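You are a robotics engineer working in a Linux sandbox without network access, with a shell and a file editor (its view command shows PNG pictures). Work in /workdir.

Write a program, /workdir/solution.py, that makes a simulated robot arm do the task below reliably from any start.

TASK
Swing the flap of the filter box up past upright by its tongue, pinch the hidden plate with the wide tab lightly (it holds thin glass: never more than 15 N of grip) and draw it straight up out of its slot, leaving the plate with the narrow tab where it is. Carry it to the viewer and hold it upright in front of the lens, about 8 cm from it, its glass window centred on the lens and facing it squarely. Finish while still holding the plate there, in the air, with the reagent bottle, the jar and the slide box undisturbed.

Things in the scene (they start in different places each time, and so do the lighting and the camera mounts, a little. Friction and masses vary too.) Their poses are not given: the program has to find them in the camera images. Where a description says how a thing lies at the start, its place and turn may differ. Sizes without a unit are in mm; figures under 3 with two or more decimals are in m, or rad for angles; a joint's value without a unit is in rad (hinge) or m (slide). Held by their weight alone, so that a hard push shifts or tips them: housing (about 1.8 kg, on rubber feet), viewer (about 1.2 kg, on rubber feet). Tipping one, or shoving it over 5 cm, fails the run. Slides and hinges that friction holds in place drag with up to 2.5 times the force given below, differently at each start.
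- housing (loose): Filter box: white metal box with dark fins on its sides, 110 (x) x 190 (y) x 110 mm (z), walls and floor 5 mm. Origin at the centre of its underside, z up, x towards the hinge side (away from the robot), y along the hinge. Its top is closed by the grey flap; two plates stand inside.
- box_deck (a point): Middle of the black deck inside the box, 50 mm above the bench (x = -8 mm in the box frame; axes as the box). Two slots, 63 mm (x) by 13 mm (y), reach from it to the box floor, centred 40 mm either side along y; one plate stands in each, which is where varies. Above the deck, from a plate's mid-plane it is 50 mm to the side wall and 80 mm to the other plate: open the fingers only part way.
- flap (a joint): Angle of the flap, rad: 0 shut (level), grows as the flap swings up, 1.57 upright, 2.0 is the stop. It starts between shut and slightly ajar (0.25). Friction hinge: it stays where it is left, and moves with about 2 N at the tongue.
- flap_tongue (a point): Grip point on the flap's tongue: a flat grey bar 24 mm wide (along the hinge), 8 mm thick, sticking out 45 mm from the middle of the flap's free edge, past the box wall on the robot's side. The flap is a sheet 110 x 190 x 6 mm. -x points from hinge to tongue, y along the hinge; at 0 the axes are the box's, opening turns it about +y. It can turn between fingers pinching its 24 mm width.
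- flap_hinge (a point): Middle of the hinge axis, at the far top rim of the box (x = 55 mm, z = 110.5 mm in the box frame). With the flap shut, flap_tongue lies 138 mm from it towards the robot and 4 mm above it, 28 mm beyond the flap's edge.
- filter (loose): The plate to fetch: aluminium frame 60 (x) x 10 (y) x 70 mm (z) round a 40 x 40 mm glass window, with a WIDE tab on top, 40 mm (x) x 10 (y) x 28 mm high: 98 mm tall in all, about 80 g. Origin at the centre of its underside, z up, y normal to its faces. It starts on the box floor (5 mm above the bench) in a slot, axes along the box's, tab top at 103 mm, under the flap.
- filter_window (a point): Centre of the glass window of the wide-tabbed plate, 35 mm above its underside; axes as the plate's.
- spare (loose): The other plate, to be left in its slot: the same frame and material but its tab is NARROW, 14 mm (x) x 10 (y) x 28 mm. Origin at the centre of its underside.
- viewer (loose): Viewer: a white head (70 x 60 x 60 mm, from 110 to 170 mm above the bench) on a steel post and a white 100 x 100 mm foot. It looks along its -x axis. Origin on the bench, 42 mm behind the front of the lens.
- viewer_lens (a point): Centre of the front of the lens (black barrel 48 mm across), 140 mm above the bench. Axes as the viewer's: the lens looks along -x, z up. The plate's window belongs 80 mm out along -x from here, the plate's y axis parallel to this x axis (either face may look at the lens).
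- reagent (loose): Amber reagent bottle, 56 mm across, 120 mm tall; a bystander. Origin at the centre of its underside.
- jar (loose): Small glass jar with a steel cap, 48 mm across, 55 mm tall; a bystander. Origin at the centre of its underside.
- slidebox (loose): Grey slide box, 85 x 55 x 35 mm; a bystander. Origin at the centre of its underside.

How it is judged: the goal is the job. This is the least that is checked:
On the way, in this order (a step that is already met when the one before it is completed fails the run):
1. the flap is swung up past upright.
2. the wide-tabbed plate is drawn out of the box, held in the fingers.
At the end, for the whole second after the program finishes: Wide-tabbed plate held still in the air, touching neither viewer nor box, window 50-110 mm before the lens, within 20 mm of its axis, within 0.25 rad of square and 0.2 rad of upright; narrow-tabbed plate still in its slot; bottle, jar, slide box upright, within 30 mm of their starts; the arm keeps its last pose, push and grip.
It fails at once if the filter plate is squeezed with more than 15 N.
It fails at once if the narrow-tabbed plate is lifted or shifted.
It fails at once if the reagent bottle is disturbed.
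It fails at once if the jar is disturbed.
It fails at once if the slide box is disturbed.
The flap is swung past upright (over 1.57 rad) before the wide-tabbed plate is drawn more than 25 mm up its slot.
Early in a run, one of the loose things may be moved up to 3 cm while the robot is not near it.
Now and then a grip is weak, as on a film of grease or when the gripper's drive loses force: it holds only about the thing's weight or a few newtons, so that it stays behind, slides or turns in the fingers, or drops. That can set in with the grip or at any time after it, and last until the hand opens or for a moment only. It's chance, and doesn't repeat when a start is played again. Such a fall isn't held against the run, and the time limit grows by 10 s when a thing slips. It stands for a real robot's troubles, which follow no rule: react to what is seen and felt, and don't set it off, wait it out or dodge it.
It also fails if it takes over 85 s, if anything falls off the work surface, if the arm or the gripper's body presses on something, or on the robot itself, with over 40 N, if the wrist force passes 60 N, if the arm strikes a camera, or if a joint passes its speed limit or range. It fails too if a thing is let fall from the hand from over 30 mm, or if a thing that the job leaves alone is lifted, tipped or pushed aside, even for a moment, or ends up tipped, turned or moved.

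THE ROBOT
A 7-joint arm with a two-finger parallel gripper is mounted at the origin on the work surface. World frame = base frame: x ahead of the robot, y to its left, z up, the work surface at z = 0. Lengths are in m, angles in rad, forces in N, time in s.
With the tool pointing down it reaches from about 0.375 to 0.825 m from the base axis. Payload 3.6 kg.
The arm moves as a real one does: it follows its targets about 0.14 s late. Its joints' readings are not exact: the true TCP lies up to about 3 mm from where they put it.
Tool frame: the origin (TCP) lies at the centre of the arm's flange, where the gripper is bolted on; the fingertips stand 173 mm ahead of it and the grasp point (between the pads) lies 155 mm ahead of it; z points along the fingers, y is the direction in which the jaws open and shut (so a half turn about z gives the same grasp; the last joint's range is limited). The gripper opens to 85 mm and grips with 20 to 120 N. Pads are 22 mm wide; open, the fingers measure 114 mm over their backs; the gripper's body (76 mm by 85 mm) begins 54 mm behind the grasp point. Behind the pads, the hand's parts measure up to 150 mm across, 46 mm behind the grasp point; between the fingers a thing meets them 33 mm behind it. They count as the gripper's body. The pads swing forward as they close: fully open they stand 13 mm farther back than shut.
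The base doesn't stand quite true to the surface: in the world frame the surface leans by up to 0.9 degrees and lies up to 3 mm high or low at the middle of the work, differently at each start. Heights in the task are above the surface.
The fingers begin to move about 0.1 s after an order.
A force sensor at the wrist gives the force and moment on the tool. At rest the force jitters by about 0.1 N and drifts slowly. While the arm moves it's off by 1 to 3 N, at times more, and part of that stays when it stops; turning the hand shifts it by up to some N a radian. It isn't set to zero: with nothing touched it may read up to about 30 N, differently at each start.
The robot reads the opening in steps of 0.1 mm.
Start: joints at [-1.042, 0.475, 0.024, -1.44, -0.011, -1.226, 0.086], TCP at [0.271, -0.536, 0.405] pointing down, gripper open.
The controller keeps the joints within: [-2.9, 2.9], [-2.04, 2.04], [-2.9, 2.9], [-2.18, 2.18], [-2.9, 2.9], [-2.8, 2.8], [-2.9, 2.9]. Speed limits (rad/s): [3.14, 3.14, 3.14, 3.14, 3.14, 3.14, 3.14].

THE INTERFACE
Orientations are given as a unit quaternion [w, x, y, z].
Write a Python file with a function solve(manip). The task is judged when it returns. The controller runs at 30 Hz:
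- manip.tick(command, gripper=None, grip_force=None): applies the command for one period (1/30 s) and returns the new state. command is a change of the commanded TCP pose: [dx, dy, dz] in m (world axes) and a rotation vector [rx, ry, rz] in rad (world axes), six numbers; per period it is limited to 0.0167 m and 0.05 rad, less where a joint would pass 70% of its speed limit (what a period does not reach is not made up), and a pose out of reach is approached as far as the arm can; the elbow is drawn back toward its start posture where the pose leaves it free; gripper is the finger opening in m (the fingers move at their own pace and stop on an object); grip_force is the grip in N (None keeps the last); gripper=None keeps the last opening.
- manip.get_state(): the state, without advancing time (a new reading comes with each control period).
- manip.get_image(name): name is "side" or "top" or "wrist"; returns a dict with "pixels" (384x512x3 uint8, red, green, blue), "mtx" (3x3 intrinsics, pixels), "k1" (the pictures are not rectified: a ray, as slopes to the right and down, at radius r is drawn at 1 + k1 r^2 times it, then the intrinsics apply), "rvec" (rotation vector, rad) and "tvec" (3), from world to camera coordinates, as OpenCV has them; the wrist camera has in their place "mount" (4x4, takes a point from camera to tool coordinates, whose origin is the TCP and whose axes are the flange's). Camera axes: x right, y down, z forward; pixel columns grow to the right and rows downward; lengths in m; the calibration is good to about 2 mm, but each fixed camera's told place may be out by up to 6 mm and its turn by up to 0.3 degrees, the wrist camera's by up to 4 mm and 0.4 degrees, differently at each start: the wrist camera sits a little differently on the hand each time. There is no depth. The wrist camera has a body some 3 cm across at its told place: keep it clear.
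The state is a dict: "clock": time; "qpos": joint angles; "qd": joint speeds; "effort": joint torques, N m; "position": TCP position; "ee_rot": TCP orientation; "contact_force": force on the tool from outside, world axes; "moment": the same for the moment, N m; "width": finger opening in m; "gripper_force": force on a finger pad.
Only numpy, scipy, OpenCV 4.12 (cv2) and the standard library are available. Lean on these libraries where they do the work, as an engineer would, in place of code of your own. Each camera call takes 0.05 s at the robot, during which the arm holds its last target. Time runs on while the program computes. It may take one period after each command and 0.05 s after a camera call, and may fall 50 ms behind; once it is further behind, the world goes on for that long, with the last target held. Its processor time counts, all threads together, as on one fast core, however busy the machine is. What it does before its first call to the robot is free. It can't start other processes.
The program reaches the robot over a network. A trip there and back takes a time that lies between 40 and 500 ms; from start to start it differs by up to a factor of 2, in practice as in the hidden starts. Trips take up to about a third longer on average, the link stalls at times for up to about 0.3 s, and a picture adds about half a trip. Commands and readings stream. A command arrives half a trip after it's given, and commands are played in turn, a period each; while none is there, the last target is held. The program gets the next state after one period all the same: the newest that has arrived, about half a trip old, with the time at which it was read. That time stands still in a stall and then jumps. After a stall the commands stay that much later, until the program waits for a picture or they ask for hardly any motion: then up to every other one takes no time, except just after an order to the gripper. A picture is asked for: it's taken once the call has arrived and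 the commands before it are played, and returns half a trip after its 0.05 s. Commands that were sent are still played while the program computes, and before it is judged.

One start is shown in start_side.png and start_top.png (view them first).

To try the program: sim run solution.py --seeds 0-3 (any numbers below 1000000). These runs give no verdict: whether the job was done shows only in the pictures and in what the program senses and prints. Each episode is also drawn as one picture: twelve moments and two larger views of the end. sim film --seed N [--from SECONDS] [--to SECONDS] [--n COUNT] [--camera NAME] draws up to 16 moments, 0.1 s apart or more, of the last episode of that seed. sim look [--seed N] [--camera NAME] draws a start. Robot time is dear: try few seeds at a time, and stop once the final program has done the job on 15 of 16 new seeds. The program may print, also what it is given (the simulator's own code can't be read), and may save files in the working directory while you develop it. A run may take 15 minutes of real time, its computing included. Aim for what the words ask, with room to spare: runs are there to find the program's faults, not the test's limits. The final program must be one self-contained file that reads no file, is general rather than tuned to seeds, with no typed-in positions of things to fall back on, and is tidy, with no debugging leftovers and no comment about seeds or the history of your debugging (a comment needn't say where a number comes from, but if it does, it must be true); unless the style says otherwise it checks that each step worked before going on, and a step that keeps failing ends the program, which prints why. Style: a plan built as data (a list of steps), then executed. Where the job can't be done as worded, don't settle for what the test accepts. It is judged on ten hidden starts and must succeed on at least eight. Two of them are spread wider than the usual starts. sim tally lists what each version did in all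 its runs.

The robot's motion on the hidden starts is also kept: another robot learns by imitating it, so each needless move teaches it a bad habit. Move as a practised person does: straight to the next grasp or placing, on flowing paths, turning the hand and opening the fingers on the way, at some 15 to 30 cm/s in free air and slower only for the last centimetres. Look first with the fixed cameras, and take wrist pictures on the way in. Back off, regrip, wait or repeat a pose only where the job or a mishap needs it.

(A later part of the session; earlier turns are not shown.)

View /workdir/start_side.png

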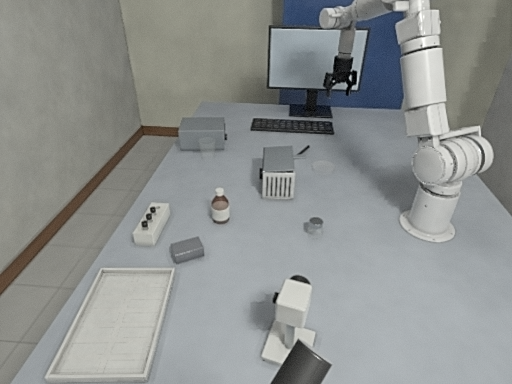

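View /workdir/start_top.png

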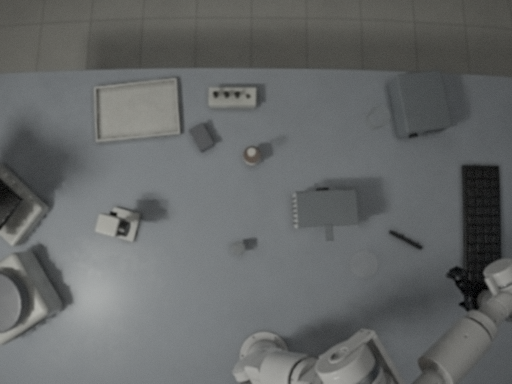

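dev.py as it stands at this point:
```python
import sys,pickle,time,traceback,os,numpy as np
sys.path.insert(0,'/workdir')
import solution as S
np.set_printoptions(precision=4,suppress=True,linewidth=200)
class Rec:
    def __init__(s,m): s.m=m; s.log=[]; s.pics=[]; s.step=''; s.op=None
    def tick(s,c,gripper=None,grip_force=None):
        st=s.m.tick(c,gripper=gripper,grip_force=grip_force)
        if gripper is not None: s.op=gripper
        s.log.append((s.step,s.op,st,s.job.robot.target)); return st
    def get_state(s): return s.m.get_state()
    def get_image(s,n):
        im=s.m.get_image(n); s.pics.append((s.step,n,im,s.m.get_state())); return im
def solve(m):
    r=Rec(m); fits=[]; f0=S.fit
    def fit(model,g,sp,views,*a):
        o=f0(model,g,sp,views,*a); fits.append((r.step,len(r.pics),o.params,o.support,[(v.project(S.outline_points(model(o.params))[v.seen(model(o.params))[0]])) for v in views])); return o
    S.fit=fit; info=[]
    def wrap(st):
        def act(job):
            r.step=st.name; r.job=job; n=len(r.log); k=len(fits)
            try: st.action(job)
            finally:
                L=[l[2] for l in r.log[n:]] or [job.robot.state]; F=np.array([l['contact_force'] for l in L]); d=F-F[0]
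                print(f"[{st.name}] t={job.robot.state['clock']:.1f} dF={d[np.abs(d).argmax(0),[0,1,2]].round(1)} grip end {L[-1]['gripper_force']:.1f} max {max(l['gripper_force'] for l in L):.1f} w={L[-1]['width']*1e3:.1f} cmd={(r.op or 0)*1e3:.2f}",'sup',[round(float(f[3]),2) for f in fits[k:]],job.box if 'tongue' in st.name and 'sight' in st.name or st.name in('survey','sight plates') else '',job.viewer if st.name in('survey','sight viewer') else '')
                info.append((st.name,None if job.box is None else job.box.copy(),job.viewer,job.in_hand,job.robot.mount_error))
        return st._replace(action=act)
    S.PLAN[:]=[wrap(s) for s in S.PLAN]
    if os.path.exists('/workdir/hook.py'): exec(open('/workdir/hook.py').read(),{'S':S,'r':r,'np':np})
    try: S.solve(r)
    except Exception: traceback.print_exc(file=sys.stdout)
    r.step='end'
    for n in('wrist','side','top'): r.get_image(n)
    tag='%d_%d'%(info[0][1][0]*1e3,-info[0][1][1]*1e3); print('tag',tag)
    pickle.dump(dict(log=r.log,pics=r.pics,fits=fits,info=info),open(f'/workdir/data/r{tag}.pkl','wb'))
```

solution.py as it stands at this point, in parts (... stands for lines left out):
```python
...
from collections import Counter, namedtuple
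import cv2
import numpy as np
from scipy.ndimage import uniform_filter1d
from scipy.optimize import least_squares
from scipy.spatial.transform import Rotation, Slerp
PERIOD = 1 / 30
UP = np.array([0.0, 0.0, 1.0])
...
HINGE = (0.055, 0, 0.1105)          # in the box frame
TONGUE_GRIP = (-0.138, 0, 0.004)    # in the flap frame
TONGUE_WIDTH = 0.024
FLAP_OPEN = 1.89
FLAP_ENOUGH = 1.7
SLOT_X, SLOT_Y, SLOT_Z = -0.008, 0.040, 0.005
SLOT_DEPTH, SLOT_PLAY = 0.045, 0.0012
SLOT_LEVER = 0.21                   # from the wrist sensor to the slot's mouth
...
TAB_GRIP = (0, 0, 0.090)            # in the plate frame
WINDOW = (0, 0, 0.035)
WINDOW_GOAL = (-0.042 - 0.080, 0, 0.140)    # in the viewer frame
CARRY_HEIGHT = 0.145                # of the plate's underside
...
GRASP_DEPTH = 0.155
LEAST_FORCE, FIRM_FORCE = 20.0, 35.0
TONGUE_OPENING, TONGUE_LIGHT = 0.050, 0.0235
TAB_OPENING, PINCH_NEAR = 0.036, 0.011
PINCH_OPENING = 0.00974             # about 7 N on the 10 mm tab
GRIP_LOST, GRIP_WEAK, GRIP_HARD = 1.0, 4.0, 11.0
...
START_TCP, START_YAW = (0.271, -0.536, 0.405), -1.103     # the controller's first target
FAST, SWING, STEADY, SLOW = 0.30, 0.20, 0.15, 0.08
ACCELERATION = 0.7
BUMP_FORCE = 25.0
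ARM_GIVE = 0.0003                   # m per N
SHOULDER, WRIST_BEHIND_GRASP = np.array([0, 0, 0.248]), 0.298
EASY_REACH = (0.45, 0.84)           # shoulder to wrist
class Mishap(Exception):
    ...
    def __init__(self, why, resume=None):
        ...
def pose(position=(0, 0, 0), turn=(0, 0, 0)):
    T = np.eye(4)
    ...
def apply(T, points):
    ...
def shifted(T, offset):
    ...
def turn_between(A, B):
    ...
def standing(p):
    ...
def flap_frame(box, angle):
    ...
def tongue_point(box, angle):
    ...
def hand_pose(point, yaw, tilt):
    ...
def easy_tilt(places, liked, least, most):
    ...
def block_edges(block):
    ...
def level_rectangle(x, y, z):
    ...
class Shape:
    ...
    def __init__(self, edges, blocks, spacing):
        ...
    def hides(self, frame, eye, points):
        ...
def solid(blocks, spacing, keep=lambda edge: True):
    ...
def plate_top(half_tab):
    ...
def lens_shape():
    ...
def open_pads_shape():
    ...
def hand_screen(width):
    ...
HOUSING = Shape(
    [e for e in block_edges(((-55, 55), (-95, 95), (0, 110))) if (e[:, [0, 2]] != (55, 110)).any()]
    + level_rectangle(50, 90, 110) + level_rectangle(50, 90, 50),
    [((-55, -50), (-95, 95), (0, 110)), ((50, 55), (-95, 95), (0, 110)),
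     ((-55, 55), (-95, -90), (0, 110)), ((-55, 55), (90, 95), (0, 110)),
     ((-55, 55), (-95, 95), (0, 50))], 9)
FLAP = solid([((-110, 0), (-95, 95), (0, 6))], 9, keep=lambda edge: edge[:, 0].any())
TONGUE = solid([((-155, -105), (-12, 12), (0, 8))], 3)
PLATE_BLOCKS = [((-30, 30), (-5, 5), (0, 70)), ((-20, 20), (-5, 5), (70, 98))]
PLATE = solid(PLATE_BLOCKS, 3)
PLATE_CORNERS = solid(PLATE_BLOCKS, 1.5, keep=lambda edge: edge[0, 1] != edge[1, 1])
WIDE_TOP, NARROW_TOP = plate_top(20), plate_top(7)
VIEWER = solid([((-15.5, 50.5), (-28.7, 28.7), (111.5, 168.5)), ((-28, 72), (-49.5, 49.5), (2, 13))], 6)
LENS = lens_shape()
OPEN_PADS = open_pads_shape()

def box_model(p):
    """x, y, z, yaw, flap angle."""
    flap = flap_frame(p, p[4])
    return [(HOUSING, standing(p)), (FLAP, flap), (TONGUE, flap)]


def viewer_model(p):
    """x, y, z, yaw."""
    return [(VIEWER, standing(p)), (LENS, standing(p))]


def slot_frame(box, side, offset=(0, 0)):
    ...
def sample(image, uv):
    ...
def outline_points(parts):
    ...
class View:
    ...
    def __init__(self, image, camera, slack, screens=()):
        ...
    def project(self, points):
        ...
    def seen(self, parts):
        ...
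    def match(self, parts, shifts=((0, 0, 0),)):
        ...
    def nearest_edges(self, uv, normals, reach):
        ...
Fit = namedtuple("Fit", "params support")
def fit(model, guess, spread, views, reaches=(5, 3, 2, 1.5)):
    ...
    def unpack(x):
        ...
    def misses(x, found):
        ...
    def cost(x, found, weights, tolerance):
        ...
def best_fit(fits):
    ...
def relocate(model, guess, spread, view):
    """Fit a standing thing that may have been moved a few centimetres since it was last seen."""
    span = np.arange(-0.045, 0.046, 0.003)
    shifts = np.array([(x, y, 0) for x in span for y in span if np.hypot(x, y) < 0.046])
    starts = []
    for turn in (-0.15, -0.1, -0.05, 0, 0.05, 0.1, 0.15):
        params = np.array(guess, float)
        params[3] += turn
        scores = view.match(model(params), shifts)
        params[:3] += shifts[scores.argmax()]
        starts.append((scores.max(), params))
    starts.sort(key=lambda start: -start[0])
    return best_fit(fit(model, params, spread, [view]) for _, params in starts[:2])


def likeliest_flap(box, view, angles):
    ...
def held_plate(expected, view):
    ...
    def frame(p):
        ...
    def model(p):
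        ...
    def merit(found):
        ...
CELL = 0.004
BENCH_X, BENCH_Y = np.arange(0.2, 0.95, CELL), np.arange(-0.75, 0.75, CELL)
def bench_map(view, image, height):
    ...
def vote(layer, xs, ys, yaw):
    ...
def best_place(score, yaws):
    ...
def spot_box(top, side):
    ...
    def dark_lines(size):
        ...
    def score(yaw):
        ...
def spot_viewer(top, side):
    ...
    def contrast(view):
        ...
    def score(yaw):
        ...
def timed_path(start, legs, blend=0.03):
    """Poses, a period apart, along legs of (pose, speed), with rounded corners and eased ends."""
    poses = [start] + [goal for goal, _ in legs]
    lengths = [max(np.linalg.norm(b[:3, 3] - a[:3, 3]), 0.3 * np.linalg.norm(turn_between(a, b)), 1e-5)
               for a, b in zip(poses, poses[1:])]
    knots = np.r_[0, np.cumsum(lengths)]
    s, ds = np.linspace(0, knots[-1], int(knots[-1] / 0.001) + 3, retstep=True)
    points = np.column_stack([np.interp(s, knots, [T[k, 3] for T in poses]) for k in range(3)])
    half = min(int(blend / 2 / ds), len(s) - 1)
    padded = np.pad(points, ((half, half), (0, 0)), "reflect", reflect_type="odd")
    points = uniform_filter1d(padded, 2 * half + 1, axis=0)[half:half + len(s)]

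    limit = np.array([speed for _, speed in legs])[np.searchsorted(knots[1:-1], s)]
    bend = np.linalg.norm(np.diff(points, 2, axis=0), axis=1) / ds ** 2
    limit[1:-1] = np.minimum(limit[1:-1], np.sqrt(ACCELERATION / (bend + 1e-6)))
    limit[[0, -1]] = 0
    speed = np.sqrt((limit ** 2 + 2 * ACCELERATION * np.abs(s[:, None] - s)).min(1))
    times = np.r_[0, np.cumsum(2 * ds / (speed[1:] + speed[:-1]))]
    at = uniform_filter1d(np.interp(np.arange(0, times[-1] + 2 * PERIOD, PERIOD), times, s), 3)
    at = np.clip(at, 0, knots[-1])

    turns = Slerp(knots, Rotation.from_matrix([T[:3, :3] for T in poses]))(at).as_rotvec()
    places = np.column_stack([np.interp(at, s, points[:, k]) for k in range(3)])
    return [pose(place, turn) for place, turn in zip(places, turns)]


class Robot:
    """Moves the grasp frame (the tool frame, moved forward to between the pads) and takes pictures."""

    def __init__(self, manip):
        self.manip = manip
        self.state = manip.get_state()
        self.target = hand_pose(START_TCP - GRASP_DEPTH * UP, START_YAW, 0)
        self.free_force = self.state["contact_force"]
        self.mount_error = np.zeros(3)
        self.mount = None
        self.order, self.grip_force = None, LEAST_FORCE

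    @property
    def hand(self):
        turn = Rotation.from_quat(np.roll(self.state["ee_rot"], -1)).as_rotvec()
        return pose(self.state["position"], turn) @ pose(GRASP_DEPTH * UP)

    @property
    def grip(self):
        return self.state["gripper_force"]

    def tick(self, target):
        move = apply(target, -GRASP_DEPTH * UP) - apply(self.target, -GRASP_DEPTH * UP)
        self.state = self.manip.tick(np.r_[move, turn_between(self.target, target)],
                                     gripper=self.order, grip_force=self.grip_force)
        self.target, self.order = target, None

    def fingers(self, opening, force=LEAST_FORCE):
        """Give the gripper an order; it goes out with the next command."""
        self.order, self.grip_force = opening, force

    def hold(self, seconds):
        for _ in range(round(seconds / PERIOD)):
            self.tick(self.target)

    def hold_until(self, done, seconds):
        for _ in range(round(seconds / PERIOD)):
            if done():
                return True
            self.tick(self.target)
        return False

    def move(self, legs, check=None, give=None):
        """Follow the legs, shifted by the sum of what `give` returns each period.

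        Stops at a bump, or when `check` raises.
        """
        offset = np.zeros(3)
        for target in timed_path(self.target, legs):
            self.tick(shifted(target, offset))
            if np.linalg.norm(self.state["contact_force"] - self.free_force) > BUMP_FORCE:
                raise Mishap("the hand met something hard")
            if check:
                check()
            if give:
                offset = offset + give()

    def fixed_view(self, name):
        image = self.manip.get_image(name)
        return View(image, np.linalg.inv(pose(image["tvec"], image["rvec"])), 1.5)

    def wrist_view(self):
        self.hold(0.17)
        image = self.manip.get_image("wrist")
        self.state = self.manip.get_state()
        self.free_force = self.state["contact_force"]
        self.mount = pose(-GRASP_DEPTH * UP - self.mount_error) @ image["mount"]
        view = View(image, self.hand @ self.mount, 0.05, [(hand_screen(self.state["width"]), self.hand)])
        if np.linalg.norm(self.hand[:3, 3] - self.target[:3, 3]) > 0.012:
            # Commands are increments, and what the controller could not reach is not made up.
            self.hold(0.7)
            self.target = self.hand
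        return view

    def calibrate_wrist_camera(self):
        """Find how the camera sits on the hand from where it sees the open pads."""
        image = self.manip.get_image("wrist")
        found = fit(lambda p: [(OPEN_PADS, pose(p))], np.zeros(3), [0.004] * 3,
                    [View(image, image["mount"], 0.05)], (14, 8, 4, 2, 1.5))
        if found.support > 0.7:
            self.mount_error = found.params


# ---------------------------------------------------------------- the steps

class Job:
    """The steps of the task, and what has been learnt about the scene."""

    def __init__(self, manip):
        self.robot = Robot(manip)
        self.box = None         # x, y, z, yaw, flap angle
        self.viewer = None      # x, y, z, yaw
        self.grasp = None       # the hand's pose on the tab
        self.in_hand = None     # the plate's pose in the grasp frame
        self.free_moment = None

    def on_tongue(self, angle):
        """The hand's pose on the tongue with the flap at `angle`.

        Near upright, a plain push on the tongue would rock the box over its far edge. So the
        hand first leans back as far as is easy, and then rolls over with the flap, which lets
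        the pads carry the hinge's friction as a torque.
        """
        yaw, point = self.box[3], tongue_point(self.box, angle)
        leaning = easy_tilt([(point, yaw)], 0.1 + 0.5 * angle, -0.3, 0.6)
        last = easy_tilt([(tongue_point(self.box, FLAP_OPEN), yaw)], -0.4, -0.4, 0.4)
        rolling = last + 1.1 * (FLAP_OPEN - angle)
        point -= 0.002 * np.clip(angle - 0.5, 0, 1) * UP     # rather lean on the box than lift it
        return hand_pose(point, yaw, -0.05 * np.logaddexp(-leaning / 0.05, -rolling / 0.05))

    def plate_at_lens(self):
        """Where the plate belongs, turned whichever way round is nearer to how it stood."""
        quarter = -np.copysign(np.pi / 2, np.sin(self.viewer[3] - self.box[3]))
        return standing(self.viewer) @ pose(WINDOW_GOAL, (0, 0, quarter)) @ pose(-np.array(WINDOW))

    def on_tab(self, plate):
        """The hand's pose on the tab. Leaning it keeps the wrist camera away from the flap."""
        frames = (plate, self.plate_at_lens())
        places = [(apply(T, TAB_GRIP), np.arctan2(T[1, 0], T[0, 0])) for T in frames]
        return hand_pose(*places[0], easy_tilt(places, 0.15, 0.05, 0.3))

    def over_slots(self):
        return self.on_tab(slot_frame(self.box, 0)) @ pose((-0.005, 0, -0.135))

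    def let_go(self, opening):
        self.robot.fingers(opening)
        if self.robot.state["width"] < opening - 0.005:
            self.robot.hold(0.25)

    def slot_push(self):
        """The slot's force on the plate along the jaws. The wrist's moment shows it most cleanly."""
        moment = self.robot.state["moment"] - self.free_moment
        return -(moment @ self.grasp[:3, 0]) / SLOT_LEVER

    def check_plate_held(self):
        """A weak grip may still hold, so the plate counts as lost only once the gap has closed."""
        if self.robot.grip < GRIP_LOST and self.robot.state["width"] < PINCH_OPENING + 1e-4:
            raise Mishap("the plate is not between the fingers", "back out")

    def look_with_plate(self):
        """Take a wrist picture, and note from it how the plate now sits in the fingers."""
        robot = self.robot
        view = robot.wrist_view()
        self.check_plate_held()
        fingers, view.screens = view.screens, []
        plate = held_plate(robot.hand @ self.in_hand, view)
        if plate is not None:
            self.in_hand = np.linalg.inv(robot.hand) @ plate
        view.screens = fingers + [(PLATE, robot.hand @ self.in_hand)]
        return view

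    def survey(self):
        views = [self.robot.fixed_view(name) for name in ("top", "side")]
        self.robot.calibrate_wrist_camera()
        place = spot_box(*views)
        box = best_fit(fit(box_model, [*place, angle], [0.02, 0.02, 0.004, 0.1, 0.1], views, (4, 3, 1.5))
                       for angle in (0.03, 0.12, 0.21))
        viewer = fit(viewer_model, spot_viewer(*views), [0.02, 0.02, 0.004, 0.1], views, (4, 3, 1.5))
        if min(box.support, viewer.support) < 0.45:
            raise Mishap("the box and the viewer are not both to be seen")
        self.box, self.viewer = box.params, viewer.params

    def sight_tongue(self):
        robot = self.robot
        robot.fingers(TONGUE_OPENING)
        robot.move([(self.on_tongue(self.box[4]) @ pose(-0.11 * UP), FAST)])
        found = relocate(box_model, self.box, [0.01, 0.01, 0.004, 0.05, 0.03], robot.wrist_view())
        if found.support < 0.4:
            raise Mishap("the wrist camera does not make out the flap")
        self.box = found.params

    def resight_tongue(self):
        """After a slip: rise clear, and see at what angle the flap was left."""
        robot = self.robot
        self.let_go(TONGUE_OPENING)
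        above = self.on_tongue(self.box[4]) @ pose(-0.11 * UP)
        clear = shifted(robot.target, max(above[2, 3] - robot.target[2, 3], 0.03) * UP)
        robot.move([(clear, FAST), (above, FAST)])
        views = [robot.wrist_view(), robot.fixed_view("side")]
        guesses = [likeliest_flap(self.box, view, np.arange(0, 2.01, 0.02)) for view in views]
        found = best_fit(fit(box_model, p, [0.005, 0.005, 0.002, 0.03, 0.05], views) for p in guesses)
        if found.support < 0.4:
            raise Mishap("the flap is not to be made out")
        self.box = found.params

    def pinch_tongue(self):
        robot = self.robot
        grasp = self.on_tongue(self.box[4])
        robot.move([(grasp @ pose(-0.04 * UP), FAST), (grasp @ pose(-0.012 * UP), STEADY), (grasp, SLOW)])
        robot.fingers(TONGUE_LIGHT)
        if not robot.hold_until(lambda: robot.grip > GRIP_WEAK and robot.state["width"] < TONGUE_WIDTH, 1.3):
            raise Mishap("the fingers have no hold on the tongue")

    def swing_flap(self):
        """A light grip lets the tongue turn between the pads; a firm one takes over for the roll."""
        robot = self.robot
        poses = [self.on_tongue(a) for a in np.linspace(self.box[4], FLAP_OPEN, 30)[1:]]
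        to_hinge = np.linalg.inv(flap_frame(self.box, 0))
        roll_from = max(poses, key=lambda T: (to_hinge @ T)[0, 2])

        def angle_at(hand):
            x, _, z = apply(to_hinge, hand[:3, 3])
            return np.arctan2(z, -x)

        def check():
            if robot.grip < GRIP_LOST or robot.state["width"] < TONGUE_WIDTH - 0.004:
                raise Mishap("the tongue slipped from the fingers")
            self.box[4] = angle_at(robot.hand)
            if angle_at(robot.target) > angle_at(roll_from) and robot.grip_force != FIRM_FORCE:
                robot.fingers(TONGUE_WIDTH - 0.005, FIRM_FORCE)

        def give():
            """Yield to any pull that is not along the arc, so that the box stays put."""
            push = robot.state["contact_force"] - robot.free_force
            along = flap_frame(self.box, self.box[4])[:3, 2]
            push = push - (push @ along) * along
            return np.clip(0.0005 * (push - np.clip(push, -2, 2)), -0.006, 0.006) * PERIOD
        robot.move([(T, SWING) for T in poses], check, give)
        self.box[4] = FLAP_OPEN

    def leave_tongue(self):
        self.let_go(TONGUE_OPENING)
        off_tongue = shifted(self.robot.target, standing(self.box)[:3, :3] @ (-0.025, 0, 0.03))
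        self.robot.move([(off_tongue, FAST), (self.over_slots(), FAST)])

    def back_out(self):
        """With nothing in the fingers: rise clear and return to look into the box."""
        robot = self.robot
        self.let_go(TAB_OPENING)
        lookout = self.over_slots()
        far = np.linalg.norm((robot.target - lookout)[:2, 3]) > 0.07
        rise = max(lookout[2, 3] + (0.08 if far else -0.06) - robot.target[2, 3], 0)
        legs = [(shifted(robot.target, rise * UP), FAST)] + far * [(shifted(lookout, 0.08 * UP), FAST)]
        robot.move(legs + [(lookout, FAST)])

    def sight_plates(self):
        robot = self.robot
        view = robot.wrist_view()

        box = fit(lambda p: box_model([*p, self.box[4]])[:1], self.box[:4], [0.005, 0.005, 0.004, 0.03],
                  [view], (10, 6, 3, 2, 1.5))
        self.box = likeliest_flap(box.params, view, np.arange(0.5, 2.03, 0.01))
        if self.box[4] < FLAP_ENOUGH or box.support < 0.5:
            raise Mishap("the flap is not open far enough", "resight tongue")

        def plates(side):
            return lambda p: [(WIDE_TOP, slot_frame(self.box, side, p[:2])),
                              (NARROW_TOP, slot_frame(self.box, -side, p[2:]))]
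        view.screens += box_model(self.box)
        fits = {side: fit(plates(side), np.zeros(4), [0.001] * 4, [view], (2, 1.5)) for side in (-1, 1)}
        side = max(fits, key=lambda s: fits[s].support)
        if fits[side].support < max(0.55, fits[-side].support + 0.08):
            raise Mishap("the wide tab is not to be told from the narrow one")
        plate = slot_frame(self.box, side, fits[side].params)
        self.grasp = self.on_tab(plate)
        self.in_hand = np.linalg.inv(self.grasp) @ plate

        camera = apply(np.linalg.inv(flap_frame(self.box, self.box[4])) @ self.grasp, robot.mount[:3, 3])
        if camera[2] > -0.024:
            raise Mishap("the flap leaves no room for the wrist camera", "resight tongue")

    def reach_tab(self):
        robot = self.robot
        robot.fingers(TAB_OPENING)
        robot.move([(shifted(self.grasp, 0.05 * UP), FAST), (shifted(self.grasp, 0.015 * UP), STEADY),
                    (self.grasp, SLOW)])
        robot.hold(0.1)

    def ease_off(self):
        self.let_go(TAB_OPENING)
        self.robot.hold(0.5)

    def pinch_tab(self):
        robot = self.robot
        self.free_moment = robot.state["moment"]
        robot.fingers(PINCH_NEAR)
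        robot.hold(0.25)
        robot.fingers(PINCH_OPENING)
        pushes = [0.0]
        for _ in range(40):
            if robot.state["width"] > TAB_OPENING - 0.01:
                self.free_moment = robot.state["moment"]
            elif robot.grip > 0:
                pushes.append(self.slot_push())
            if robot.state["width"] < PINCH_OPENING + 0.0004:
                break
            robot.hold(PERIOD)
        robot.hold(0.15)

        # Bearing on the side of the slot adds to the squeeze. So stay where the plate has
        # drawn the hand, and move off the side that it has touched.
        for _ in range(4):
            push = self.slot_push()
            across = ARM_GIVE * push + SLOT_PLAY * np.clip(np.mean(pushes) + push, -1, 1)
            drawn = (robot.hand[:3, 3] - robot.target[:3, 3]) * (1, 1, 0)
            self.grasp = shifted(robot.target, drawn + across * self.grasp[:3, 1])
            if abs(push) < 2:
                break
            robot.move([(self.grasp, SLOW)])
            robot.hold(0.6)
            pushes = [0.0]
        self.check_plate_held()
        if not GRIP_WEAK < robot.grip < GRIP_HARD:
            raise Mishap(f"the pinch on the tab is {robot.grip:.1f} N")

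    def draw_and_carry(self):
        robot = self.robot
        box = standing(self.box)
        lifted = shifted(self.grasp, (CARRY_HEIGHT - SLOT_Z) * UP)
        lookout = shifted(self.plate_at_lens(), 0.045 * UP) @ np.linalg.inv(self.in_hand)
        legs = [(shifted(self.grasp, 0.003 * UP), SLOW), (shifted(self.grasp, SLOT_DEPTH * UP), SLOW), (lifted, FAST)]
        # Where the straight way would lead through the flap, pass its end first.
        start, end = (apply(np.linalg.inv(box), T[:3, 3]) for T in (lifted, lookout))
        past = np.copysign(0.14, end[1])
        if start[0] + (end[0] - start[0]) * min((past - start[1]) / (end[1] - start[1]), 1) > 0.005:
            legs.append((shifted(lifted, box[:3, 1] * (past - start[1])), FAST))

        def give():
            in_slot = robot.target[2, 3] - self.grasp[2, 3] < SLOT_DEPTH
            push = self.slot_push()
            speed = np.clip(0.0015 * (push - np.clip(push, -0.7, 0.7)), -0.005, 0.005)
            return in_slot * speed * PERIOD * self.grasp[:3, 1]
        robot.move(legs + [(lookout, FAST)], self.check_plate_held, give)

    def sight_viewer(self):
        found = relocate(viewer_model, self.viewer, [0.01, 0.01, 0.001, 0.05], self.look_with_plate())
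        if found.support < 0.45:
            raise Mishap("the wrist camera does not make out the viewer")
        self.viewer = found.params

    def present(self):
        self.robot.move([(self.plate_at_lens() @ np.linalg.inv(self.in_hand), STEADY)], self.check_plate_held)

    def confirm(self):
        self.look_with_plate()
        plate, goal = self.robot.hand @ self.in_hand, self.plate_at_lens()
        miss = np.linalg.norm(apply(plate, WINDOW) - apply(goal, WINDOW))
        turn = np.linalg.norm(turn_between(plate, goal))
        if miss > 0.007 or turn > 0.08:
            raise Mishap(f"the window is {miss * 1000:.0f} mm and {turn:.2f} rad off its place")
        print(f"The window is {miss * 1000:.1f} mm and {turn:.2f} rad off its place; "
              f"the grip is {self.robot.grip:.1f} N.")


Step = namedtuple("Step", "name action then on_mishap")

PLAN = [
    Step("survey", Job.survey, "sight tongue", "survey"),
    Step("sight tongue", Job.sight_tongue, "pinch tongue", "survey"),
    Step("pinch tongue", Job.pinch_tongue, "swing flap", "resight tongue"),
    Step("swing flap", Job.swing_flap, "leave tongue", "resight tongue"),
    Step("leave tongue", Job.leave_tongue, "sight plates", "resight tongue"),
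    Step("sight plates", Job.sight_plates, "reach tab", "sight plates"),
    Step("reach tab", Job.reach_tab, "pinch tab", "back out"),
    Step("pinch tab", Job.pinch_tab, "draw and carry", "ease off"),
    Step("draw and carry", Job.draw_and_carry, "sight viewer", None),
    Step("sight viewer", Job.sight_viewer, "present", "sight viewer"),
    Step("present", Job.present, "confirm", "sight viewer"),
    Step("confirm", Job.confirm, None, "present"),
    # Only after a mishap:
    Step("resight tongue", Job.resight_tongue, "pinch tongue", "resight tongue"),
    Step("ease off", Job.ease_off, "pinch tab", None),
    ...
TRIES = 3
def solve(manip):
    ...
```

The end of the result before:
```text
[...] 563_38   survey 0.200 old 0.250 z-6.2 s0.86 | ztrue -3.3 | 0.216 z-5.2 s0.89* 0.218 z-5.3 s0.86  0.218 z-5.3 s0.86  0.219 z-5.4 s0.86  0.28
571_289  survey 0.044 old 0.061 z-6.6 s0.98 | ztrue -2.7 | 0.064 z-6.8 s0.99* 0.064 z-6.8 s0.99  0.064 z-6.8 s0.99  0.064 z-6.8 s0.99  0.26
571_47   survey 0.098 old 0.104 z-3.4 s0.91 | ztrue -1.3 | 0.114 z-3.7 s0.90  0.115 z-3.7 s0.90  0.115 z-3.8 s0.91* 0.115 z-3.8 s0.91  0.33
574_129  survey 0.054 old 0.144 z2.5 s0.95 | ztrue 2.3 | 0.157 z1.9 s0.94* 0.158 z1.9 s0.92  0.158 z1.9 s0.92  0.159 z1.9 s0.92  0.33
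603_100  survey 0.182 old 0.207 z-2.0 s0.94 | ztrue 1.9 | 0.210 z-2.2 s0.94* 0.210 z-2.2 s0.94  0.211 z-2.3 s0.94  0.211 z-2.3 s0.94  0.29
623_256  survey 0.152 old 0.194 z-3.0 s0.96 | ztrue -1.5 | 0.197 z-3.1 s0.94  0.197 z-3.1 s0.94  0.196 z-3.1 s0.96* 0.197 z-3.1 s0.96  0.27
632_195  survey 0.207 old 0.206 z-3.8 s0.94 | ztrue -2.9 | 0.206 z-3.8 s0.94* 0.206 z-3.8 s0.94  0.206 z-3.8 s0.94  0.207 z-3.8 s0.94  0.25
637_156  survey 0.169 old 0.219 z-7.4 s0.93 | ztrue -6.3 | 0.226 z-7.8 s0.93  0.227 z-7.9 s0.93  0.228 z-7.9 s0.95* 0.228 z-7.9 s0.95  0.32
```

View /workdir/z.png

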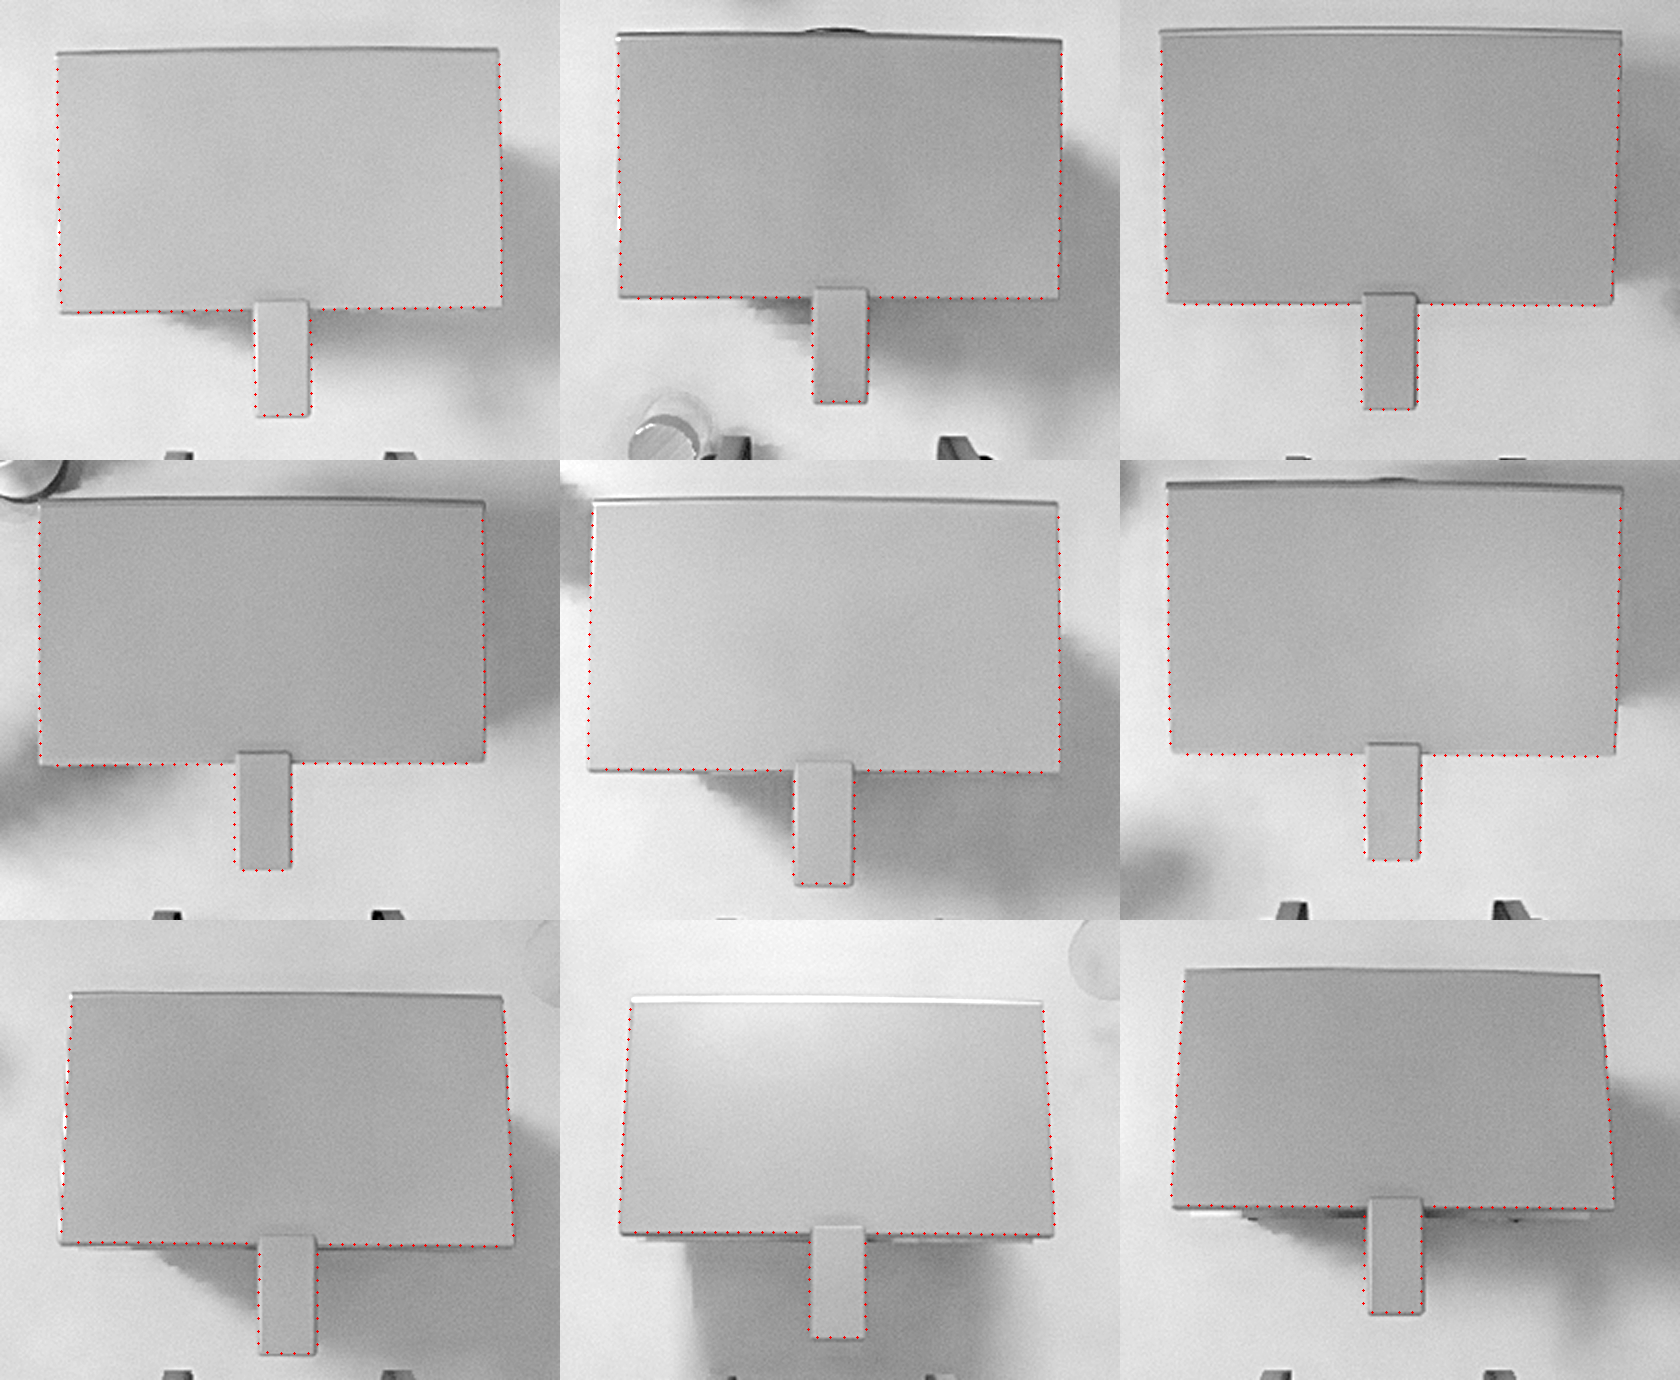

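```bash
cd /workdir; python3 - <<'E'
s=open('solution.py').read()
def rep(a,b):
    global s
    assert s.count(a)==1,a
    s=s.replace(a,b)
def between(a,b,new):
    global s
    i=s.index(a); j=s.index(b,i); s=s[:i]+new+s[j:]
rep("PLATE_BLOCKS = [","""# The flap from straight above. Its sides count double: their taper tells the angle.
FLAP_TOP = Shape(2 * [[(-3, y, 3.5), (-108, y, 3.5)] for y in (-95, 95)]
                 + [[(-110, y, 3.5), (-110, 6 * y, 3.5)] for y in (-15, 15)]
                 + [[(-112, y, 5.5), (-154, y, 5.5)] for y in (-12, 12)]
                 + 2 * [[(-155, -11, 5.5), (-155, 11, 5.5)]], [], 5)
PLATE_BLOCKS = [""")
rep("def viewer_model(p):",'''def flap_top_model(p):
    return [(FLAP_TOP, flap_frame(p, p[4]))]


def housing_model(p):
    return [(HOUSING, standing(p))]


def viewer_model(p):''')
rep("return best_fit(fit(model, params, spread, [view]) for _, params in starts[:2])","return best_fit(fit(model, params, spread, [view], (7, 5, 3, 2, 1.5)) for _, params in starts[:2])")
rep("""relocate(box_model, self.box, [0.01, 0.01, 0.004, 0.05, 0.03], robot.wrist_view())
        if found.support < 0.4:""","""relocate(flap_top_model, self.box, [0.01, 0.01, 0.01, 0.05, 0.15], robot.wrist_view())
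        if found.support < 0.6:""")
between("        guesses = [likeliest_flap","        if found.support < 0.4",'''        spread = [0.005, 0.005, 0.002, 0.03, 0.05]
        guesses = [likeliest_flap(self.box, view, np.arange(0, 2.01, 0.02)) for view in views]
        guesses += [relocate(box_model, p, spread, views[0]).params for p in guesses]
        found = best_fit(fit(box_model, p, spread, views) for p in guesses)
        if found.params[4] < 0.5:
            found = fit(flap_top_model, found.params, spread, views[:1])
''')
between("        box = fit(lambda p: box_model","        def plates(side)",'''        spread = [0.005, 0.005, 0.004, 0.03]
        box = fit(housing_model, self.box[:4], spread, [view], (10, 6, 3, 2, 1.5))
        if box.support < 0.85:
            box = best_fit([box, relocate(housing_model, self.box[:4], spread, view)])
        if box.support < 0.6:
            raise Mishap("the inside of the box is not to be seen", "resight tongue")
        self.box = likeliest_flap(box.params, view, np.arange(0.5, 2.03, 0.01))
        if self.box[4] < FLAP_ENOUGH:
            raise Mishap("the flap is not open far enough", "resight tongue")

''')
rep('''                    (self.grasp, SLOW)])
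        robot.hold(0.1)
''','''                    (self.grasp, SLOW)])

    def centre_on_tab(self):
        """The arm has a few millimetres of play, so see where the tab really is between the pads."""
        view = self.robot.wrist_view()
        plate = self.grasp @ self.in_hand

        def model(p):
            return [(WIDE_TOP, plate @ pose(p))]
        shifts = np.array([(x, y, 0) for x in np.linspace(-0.004, 0.004, 9) for y in np.linspace(-0.007, 0.007, 29)])
        guess = shifts[view.match(model(np.zeros(3)), shifts @ plate[:3, :3].T).argmax()]
        found = fit(model, guess, [0.002, 0.002, 0.001], [view], (3, 2))
        if found.support < 0.5:
            raise Mishap("the tab is not between the fingers")
        self.grasp = shifted(self.grasp, plate[:3, 1] * found.params[1])
''')
rep('''        robot.fingers(PINCH_NEAR)
        robot.hold(0.25)
''','''        robot.fingers(PINCH_NEAR)
        robot.move([(self.grasp, SLOW)])
        robot.hold(0.15)
''')
rep('''    Step("reach tab", Job.reach_tab, "pinch tab", "back out"),
''','''    Step("reach tab", Job.reach_tab, "centre on tab", "back out"),
    Step("centre on tab", Job.centre_on_tab, "pinch tab", "back out"),
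''')
rep('Job.ease_off, "pinch tab"','Job.ease_off, "centre on tab"')
rep("        self.let_go(TAB_OPENING)\n        self.robot.hold(0.5)\n","        self.let_go(TAB_OPENING)\n")
between("    lengths = [max(","    knots =",'''    lengths = [max(np.linalg.norm(b[:3, 3] - a[:3, 3]), 0.25 * np.linalg.norm(turn_between(a, b)),
                   0.75 * np.linalg.norm((b - a)[:3] @ (0, 0, -WRIST_BEHIND_GRASP, 1)), 1e-4)
               for a, b in zip(poses, poses[1:])]
''')
rep("0.002 * np.clip(angle - 0.5","0.003 * np.clip(angle - 0.5")
open('solution.py','w').write(s)
s=open('dev.py').read()
s=s.replace("job.viewer if st.name in('survey','sight viewer') else ''","job.viewer if st.name in('survey','sight viewer') else fits[-1][2]*1e3 if st.name=='centre on tab' else ''")
open('dev.py','w').write(s)
E
F="grep -v -e survey -e drawn -e reach.tab -e present -e printed -e confirm. -e leave"; sim run dev.py --seeds 14-15 | $F;  sim run dev.py --seeds 2-3 | $F
```

```text
seed 14: ran (20.71 s, 0.53 s of it while the program computed)
  peaks (forces smoothed over 0.04 s; joint_speed as a share of its limit): {'wrist_N': 14.42, 'joint_speed': 0.36}
    [sight tongue] t=3.6 dF=[-1.7  2.7  1.6] grip end 0.0 max 0.0 w=50.0 cmd=50.00 sup [0.92, 0.92] [ 0.478  -0.2612  0.0019  0.2546  0.1577] 
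    [pinch tongue] t=5.2 dF=[ 1.6 -2.8  1.5] grip end 11.3 max 11.3 w=23.8 cmd=23.50 sup []  
    [swing flap] t=7.7 dF=[-7.7 -4.8 12.4] grip end 36.1 max 36.7 w=23.4 cmd=19.00 sup []  
    [sight plates] t=9.9 dF=[-1.3 -1.4  1.6] grip end 0.0 max 0.0 w=50.0 cmd=50.00 sup [0.98, 0.69, 0.98] [ 0.478  -0.262   0.0001  0.2578  1.83  ] 
    [centre on tab] t=11.8 dF=[ 0.2 -0.7  0.9] grip end 0.0 max 0.0 w=36.0 cmd=36.00 sup [0.73]  [-1.5308 -2.1124  0.3124]
    [pinch tab] t=12.7 dF=[-0.4 -0.7 -0.6] grip end 6.8 max 6.8 w=9.9 cmd=9.74 sup []  
    [draw and carry] t=16.1 dF=[ 1.5 -2.2  1.7] grip end 6.8 max 6.8 w=9.9 cmd=9.74 sup []  
    [sight viewer] t=16.7 dF=[ 1.4  1.2 -0.6] grip end 6.8 max 6.8 w=9.9 cmd=9.74 sup [0.89, 0.93, 0.95, 0.73, 0.72]  [ 0.4116  0.4293 -0.0066  1.6772]
    The window is 3.3 mm and 0.01 rad off its place; the grip is 6.8 N.
    Done: the plate is held before the lens.
    tag 479_259
seed 15: ran (20.87 s, 0.68 s of it while the program computed)
  peaks (forces smoothed over 0.04 s; joint_speed as a share of its limit): {'wrist_N': 13.78, 'joint_speed': 0.44}
    [sight tongue] t=4.0 dF=[-2.6 -3.   1.7] grip end 0.0 max 0.0 w=50.0 cmd=50.00 sup [0.87, 0.93] [ 0.6426 -0.1633 -0.0063 -0.3165  0.2272] 
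    [pinch tongue] t=5.7 dF=[-2.6 -3.8  2.2] grip end 11.5 max 11.5 w=23.8 cmd=23.50 sup []  
    [swing flap] t=7.8 dF=[ -7.2  -1.9 -10. ] grip end 36.1 max 36.1 w=23.5 cmd=19.00 sup []  
    [sight plates] t=10.2 dF=[-1.9 -0.6 -1.2] grip end 0.0 max 0.0 w=50.0 cmd=50.00 sup [0.72, 0.99, 0.99, 0.65, 0.99] [ 0.6531 -0.1612 -0.0063 -0.3244  1.84  ] 
    [centre on tab] t=12.2 dF=[-1.4 -0.5 -1.7] grip end 0.0 max 0.0 w=36.0 cmd=36.00 sup [0.86]  [ 0.1862 -0.8929  0.0527]
    [pinch tab] t=13.0 dF=[0.4 0.3 0.8] grip end 6.9 max 6.9 w=9.9 cmd=9.74 sup []  
    [draw and carry] t=16.3 dF=[-1.7 -2.8  3.3] grip end 6.9 max 7.3 w=9.9 cmd=9.74 sup []  
    [sight viewer] t=16.9 dF=[-1.1  0.6  0.2] grip end 6.9 max 6.9 w=9.9 cmd=9.74 sup [0.97, 0.87, 0.97, 0.79, 0.8]  [ 0.5179  0.4734 -0.0015  1.355 ]
    The window is 1.4 mm and 0.01 rad off its place; the grip is 6.9 N.
    Done: the plate is held before the lens.
    tag 637_156
2 run
seed 2: ran (20.36 s, 0.54 s of it while the program computed)
  peaks (forces smoothed over 0.04 s; joint_speed as a share of its limit): {'wrist_N': 14.96, 'joint_speed': 0.41}
    [sight tongue] t=3.3 dF=[-2.3  2.9 -1.1] grip end 0.0 max 0.0 w=50.0 cmd=50.00 sup [0.95, 0.95] [ 0.4442 -0.3168 -0.007  -0.281   0.1739] 
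    [pinch tongue] t=5.0 dF=[-2.1 -3.7  1.5] grip end 11.8 max 11.8 w=23.8 cmd=23.50 sup []  
    [swing flap] t=7.4 dF=[-6.8  7.3 13.6] grip end 36.7 max 37.3 w=23.4 cmd=19.00 sup []  
    [sight plates] t=9.6 dF=[ 0.9  0.9 -0.7] grip end 0.0 max 0.0 w=50.0 cmd=50.00 sup [0.97, 0.94, 0.78] [ 0.4446 -0.3174 -0.0062 -0.2845  1.83  ] 
    [centre on tab] t=11.6 dF=[-0.6  0.4  0.6] grip end 0.0 max 0.0 w=36.0 cmd=36.00 sup [1.0]  [-0.6511  0.5321  0.2773]
    [pinch tab] t=12.4 dF=[1.1 0.4 0.9] grip end 6.8 max 6.8 w=9.9 cmd=9.74 sup []  
    [draw and carry] t=15.7 dF=[-2.  -1.7  3.2] grip end 6.8 max 7.2 w=9.9 cmd=9.74 sup []  
    [sight viewer] t=16.3 dF=[-0.6  0.6 -0.3] grip end 6.8 max 6.8 w=9.9 cmd=9.74 sup [0.76, 0.78, 0.82, 0.81, 0.82]  [ 0.4137  0.2817 -0.0028  1.7111]
    The window is 1.5 mm and 0.00 rad off its place; the grip is 6.8 N.
    Done: the plate is held before the lens.
    tag 453_314
seed 3: ran (19.37 s, 0.55 s of it while the program computed)
  peaks (forces smoothed over 0.04 s; joint_speed as a share of its limit): {'wrist_N': 12.57, 'joint_speed': 0.39}
    [sight tongue] t=3.1 dF=[-1.9 -2.7  2. ] grip end 0.0 max 0.0 w=50.0 cmd=50.00 sup [0.92, 0.93] [ 0.4992 -0.2166 -0.0044  0.0669  0.1073] 
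    [pinch tongue] t=4.7 dF=[ 1.1 -2.8  1.6] grip end 11.6 max 11.6 w=23.8 cmd=23.50 sup []  
    [swing flap] t=7.2 dF=[-9.5 -5.4 11.1] grip end 35.4 max 36.3 w=23.4 cmd=19.00 sup []  
    [sight plates] t=9.5 dF=[-1.   1.4  0.8] grip end 0.0 max 0.0 w=50.0 cmd=50.00 sup [0.87, 0.98, 0.78] [ 0.5023 -0.2136 -0.0051  0.0717  1.84  ] 
    [centre on tab] t=11.2 dF=[-0.6 -0.3  1. ] grip end 0.0 max 0.0 w=36.0 cmd=36.00 sup [0.8]  [-2.9222 -3.9124  0.2821]
    [pinch tab] t=12.1 dF=[-0.5  0.7 -1.2] grip end 6.7 max 6.7 w=9.9 cmd=9.74 sup []  
    [draw and carry] t=15.3 dF=[-2.1 -2.5  1.9] grip end 6.8 max 6.8 w=9.9 cmd=9.74 sup []  
    [sight viewer] t=15.8 dF=[ 1.1  1.  -0.4] grip end 6.8 max 6.8 w=9.9 cmd=9.74 sup [0.51, 0.97, 1.0, 0.68, 0.68]  [ 0.5795  0.3159 -0.0026  1.6805]
    The window is 1.7 mm and 0.00 rad off its place; the grip is 6.8 N.
    Done: the plate is held before the lens.
    tag 499_222
2 run
```

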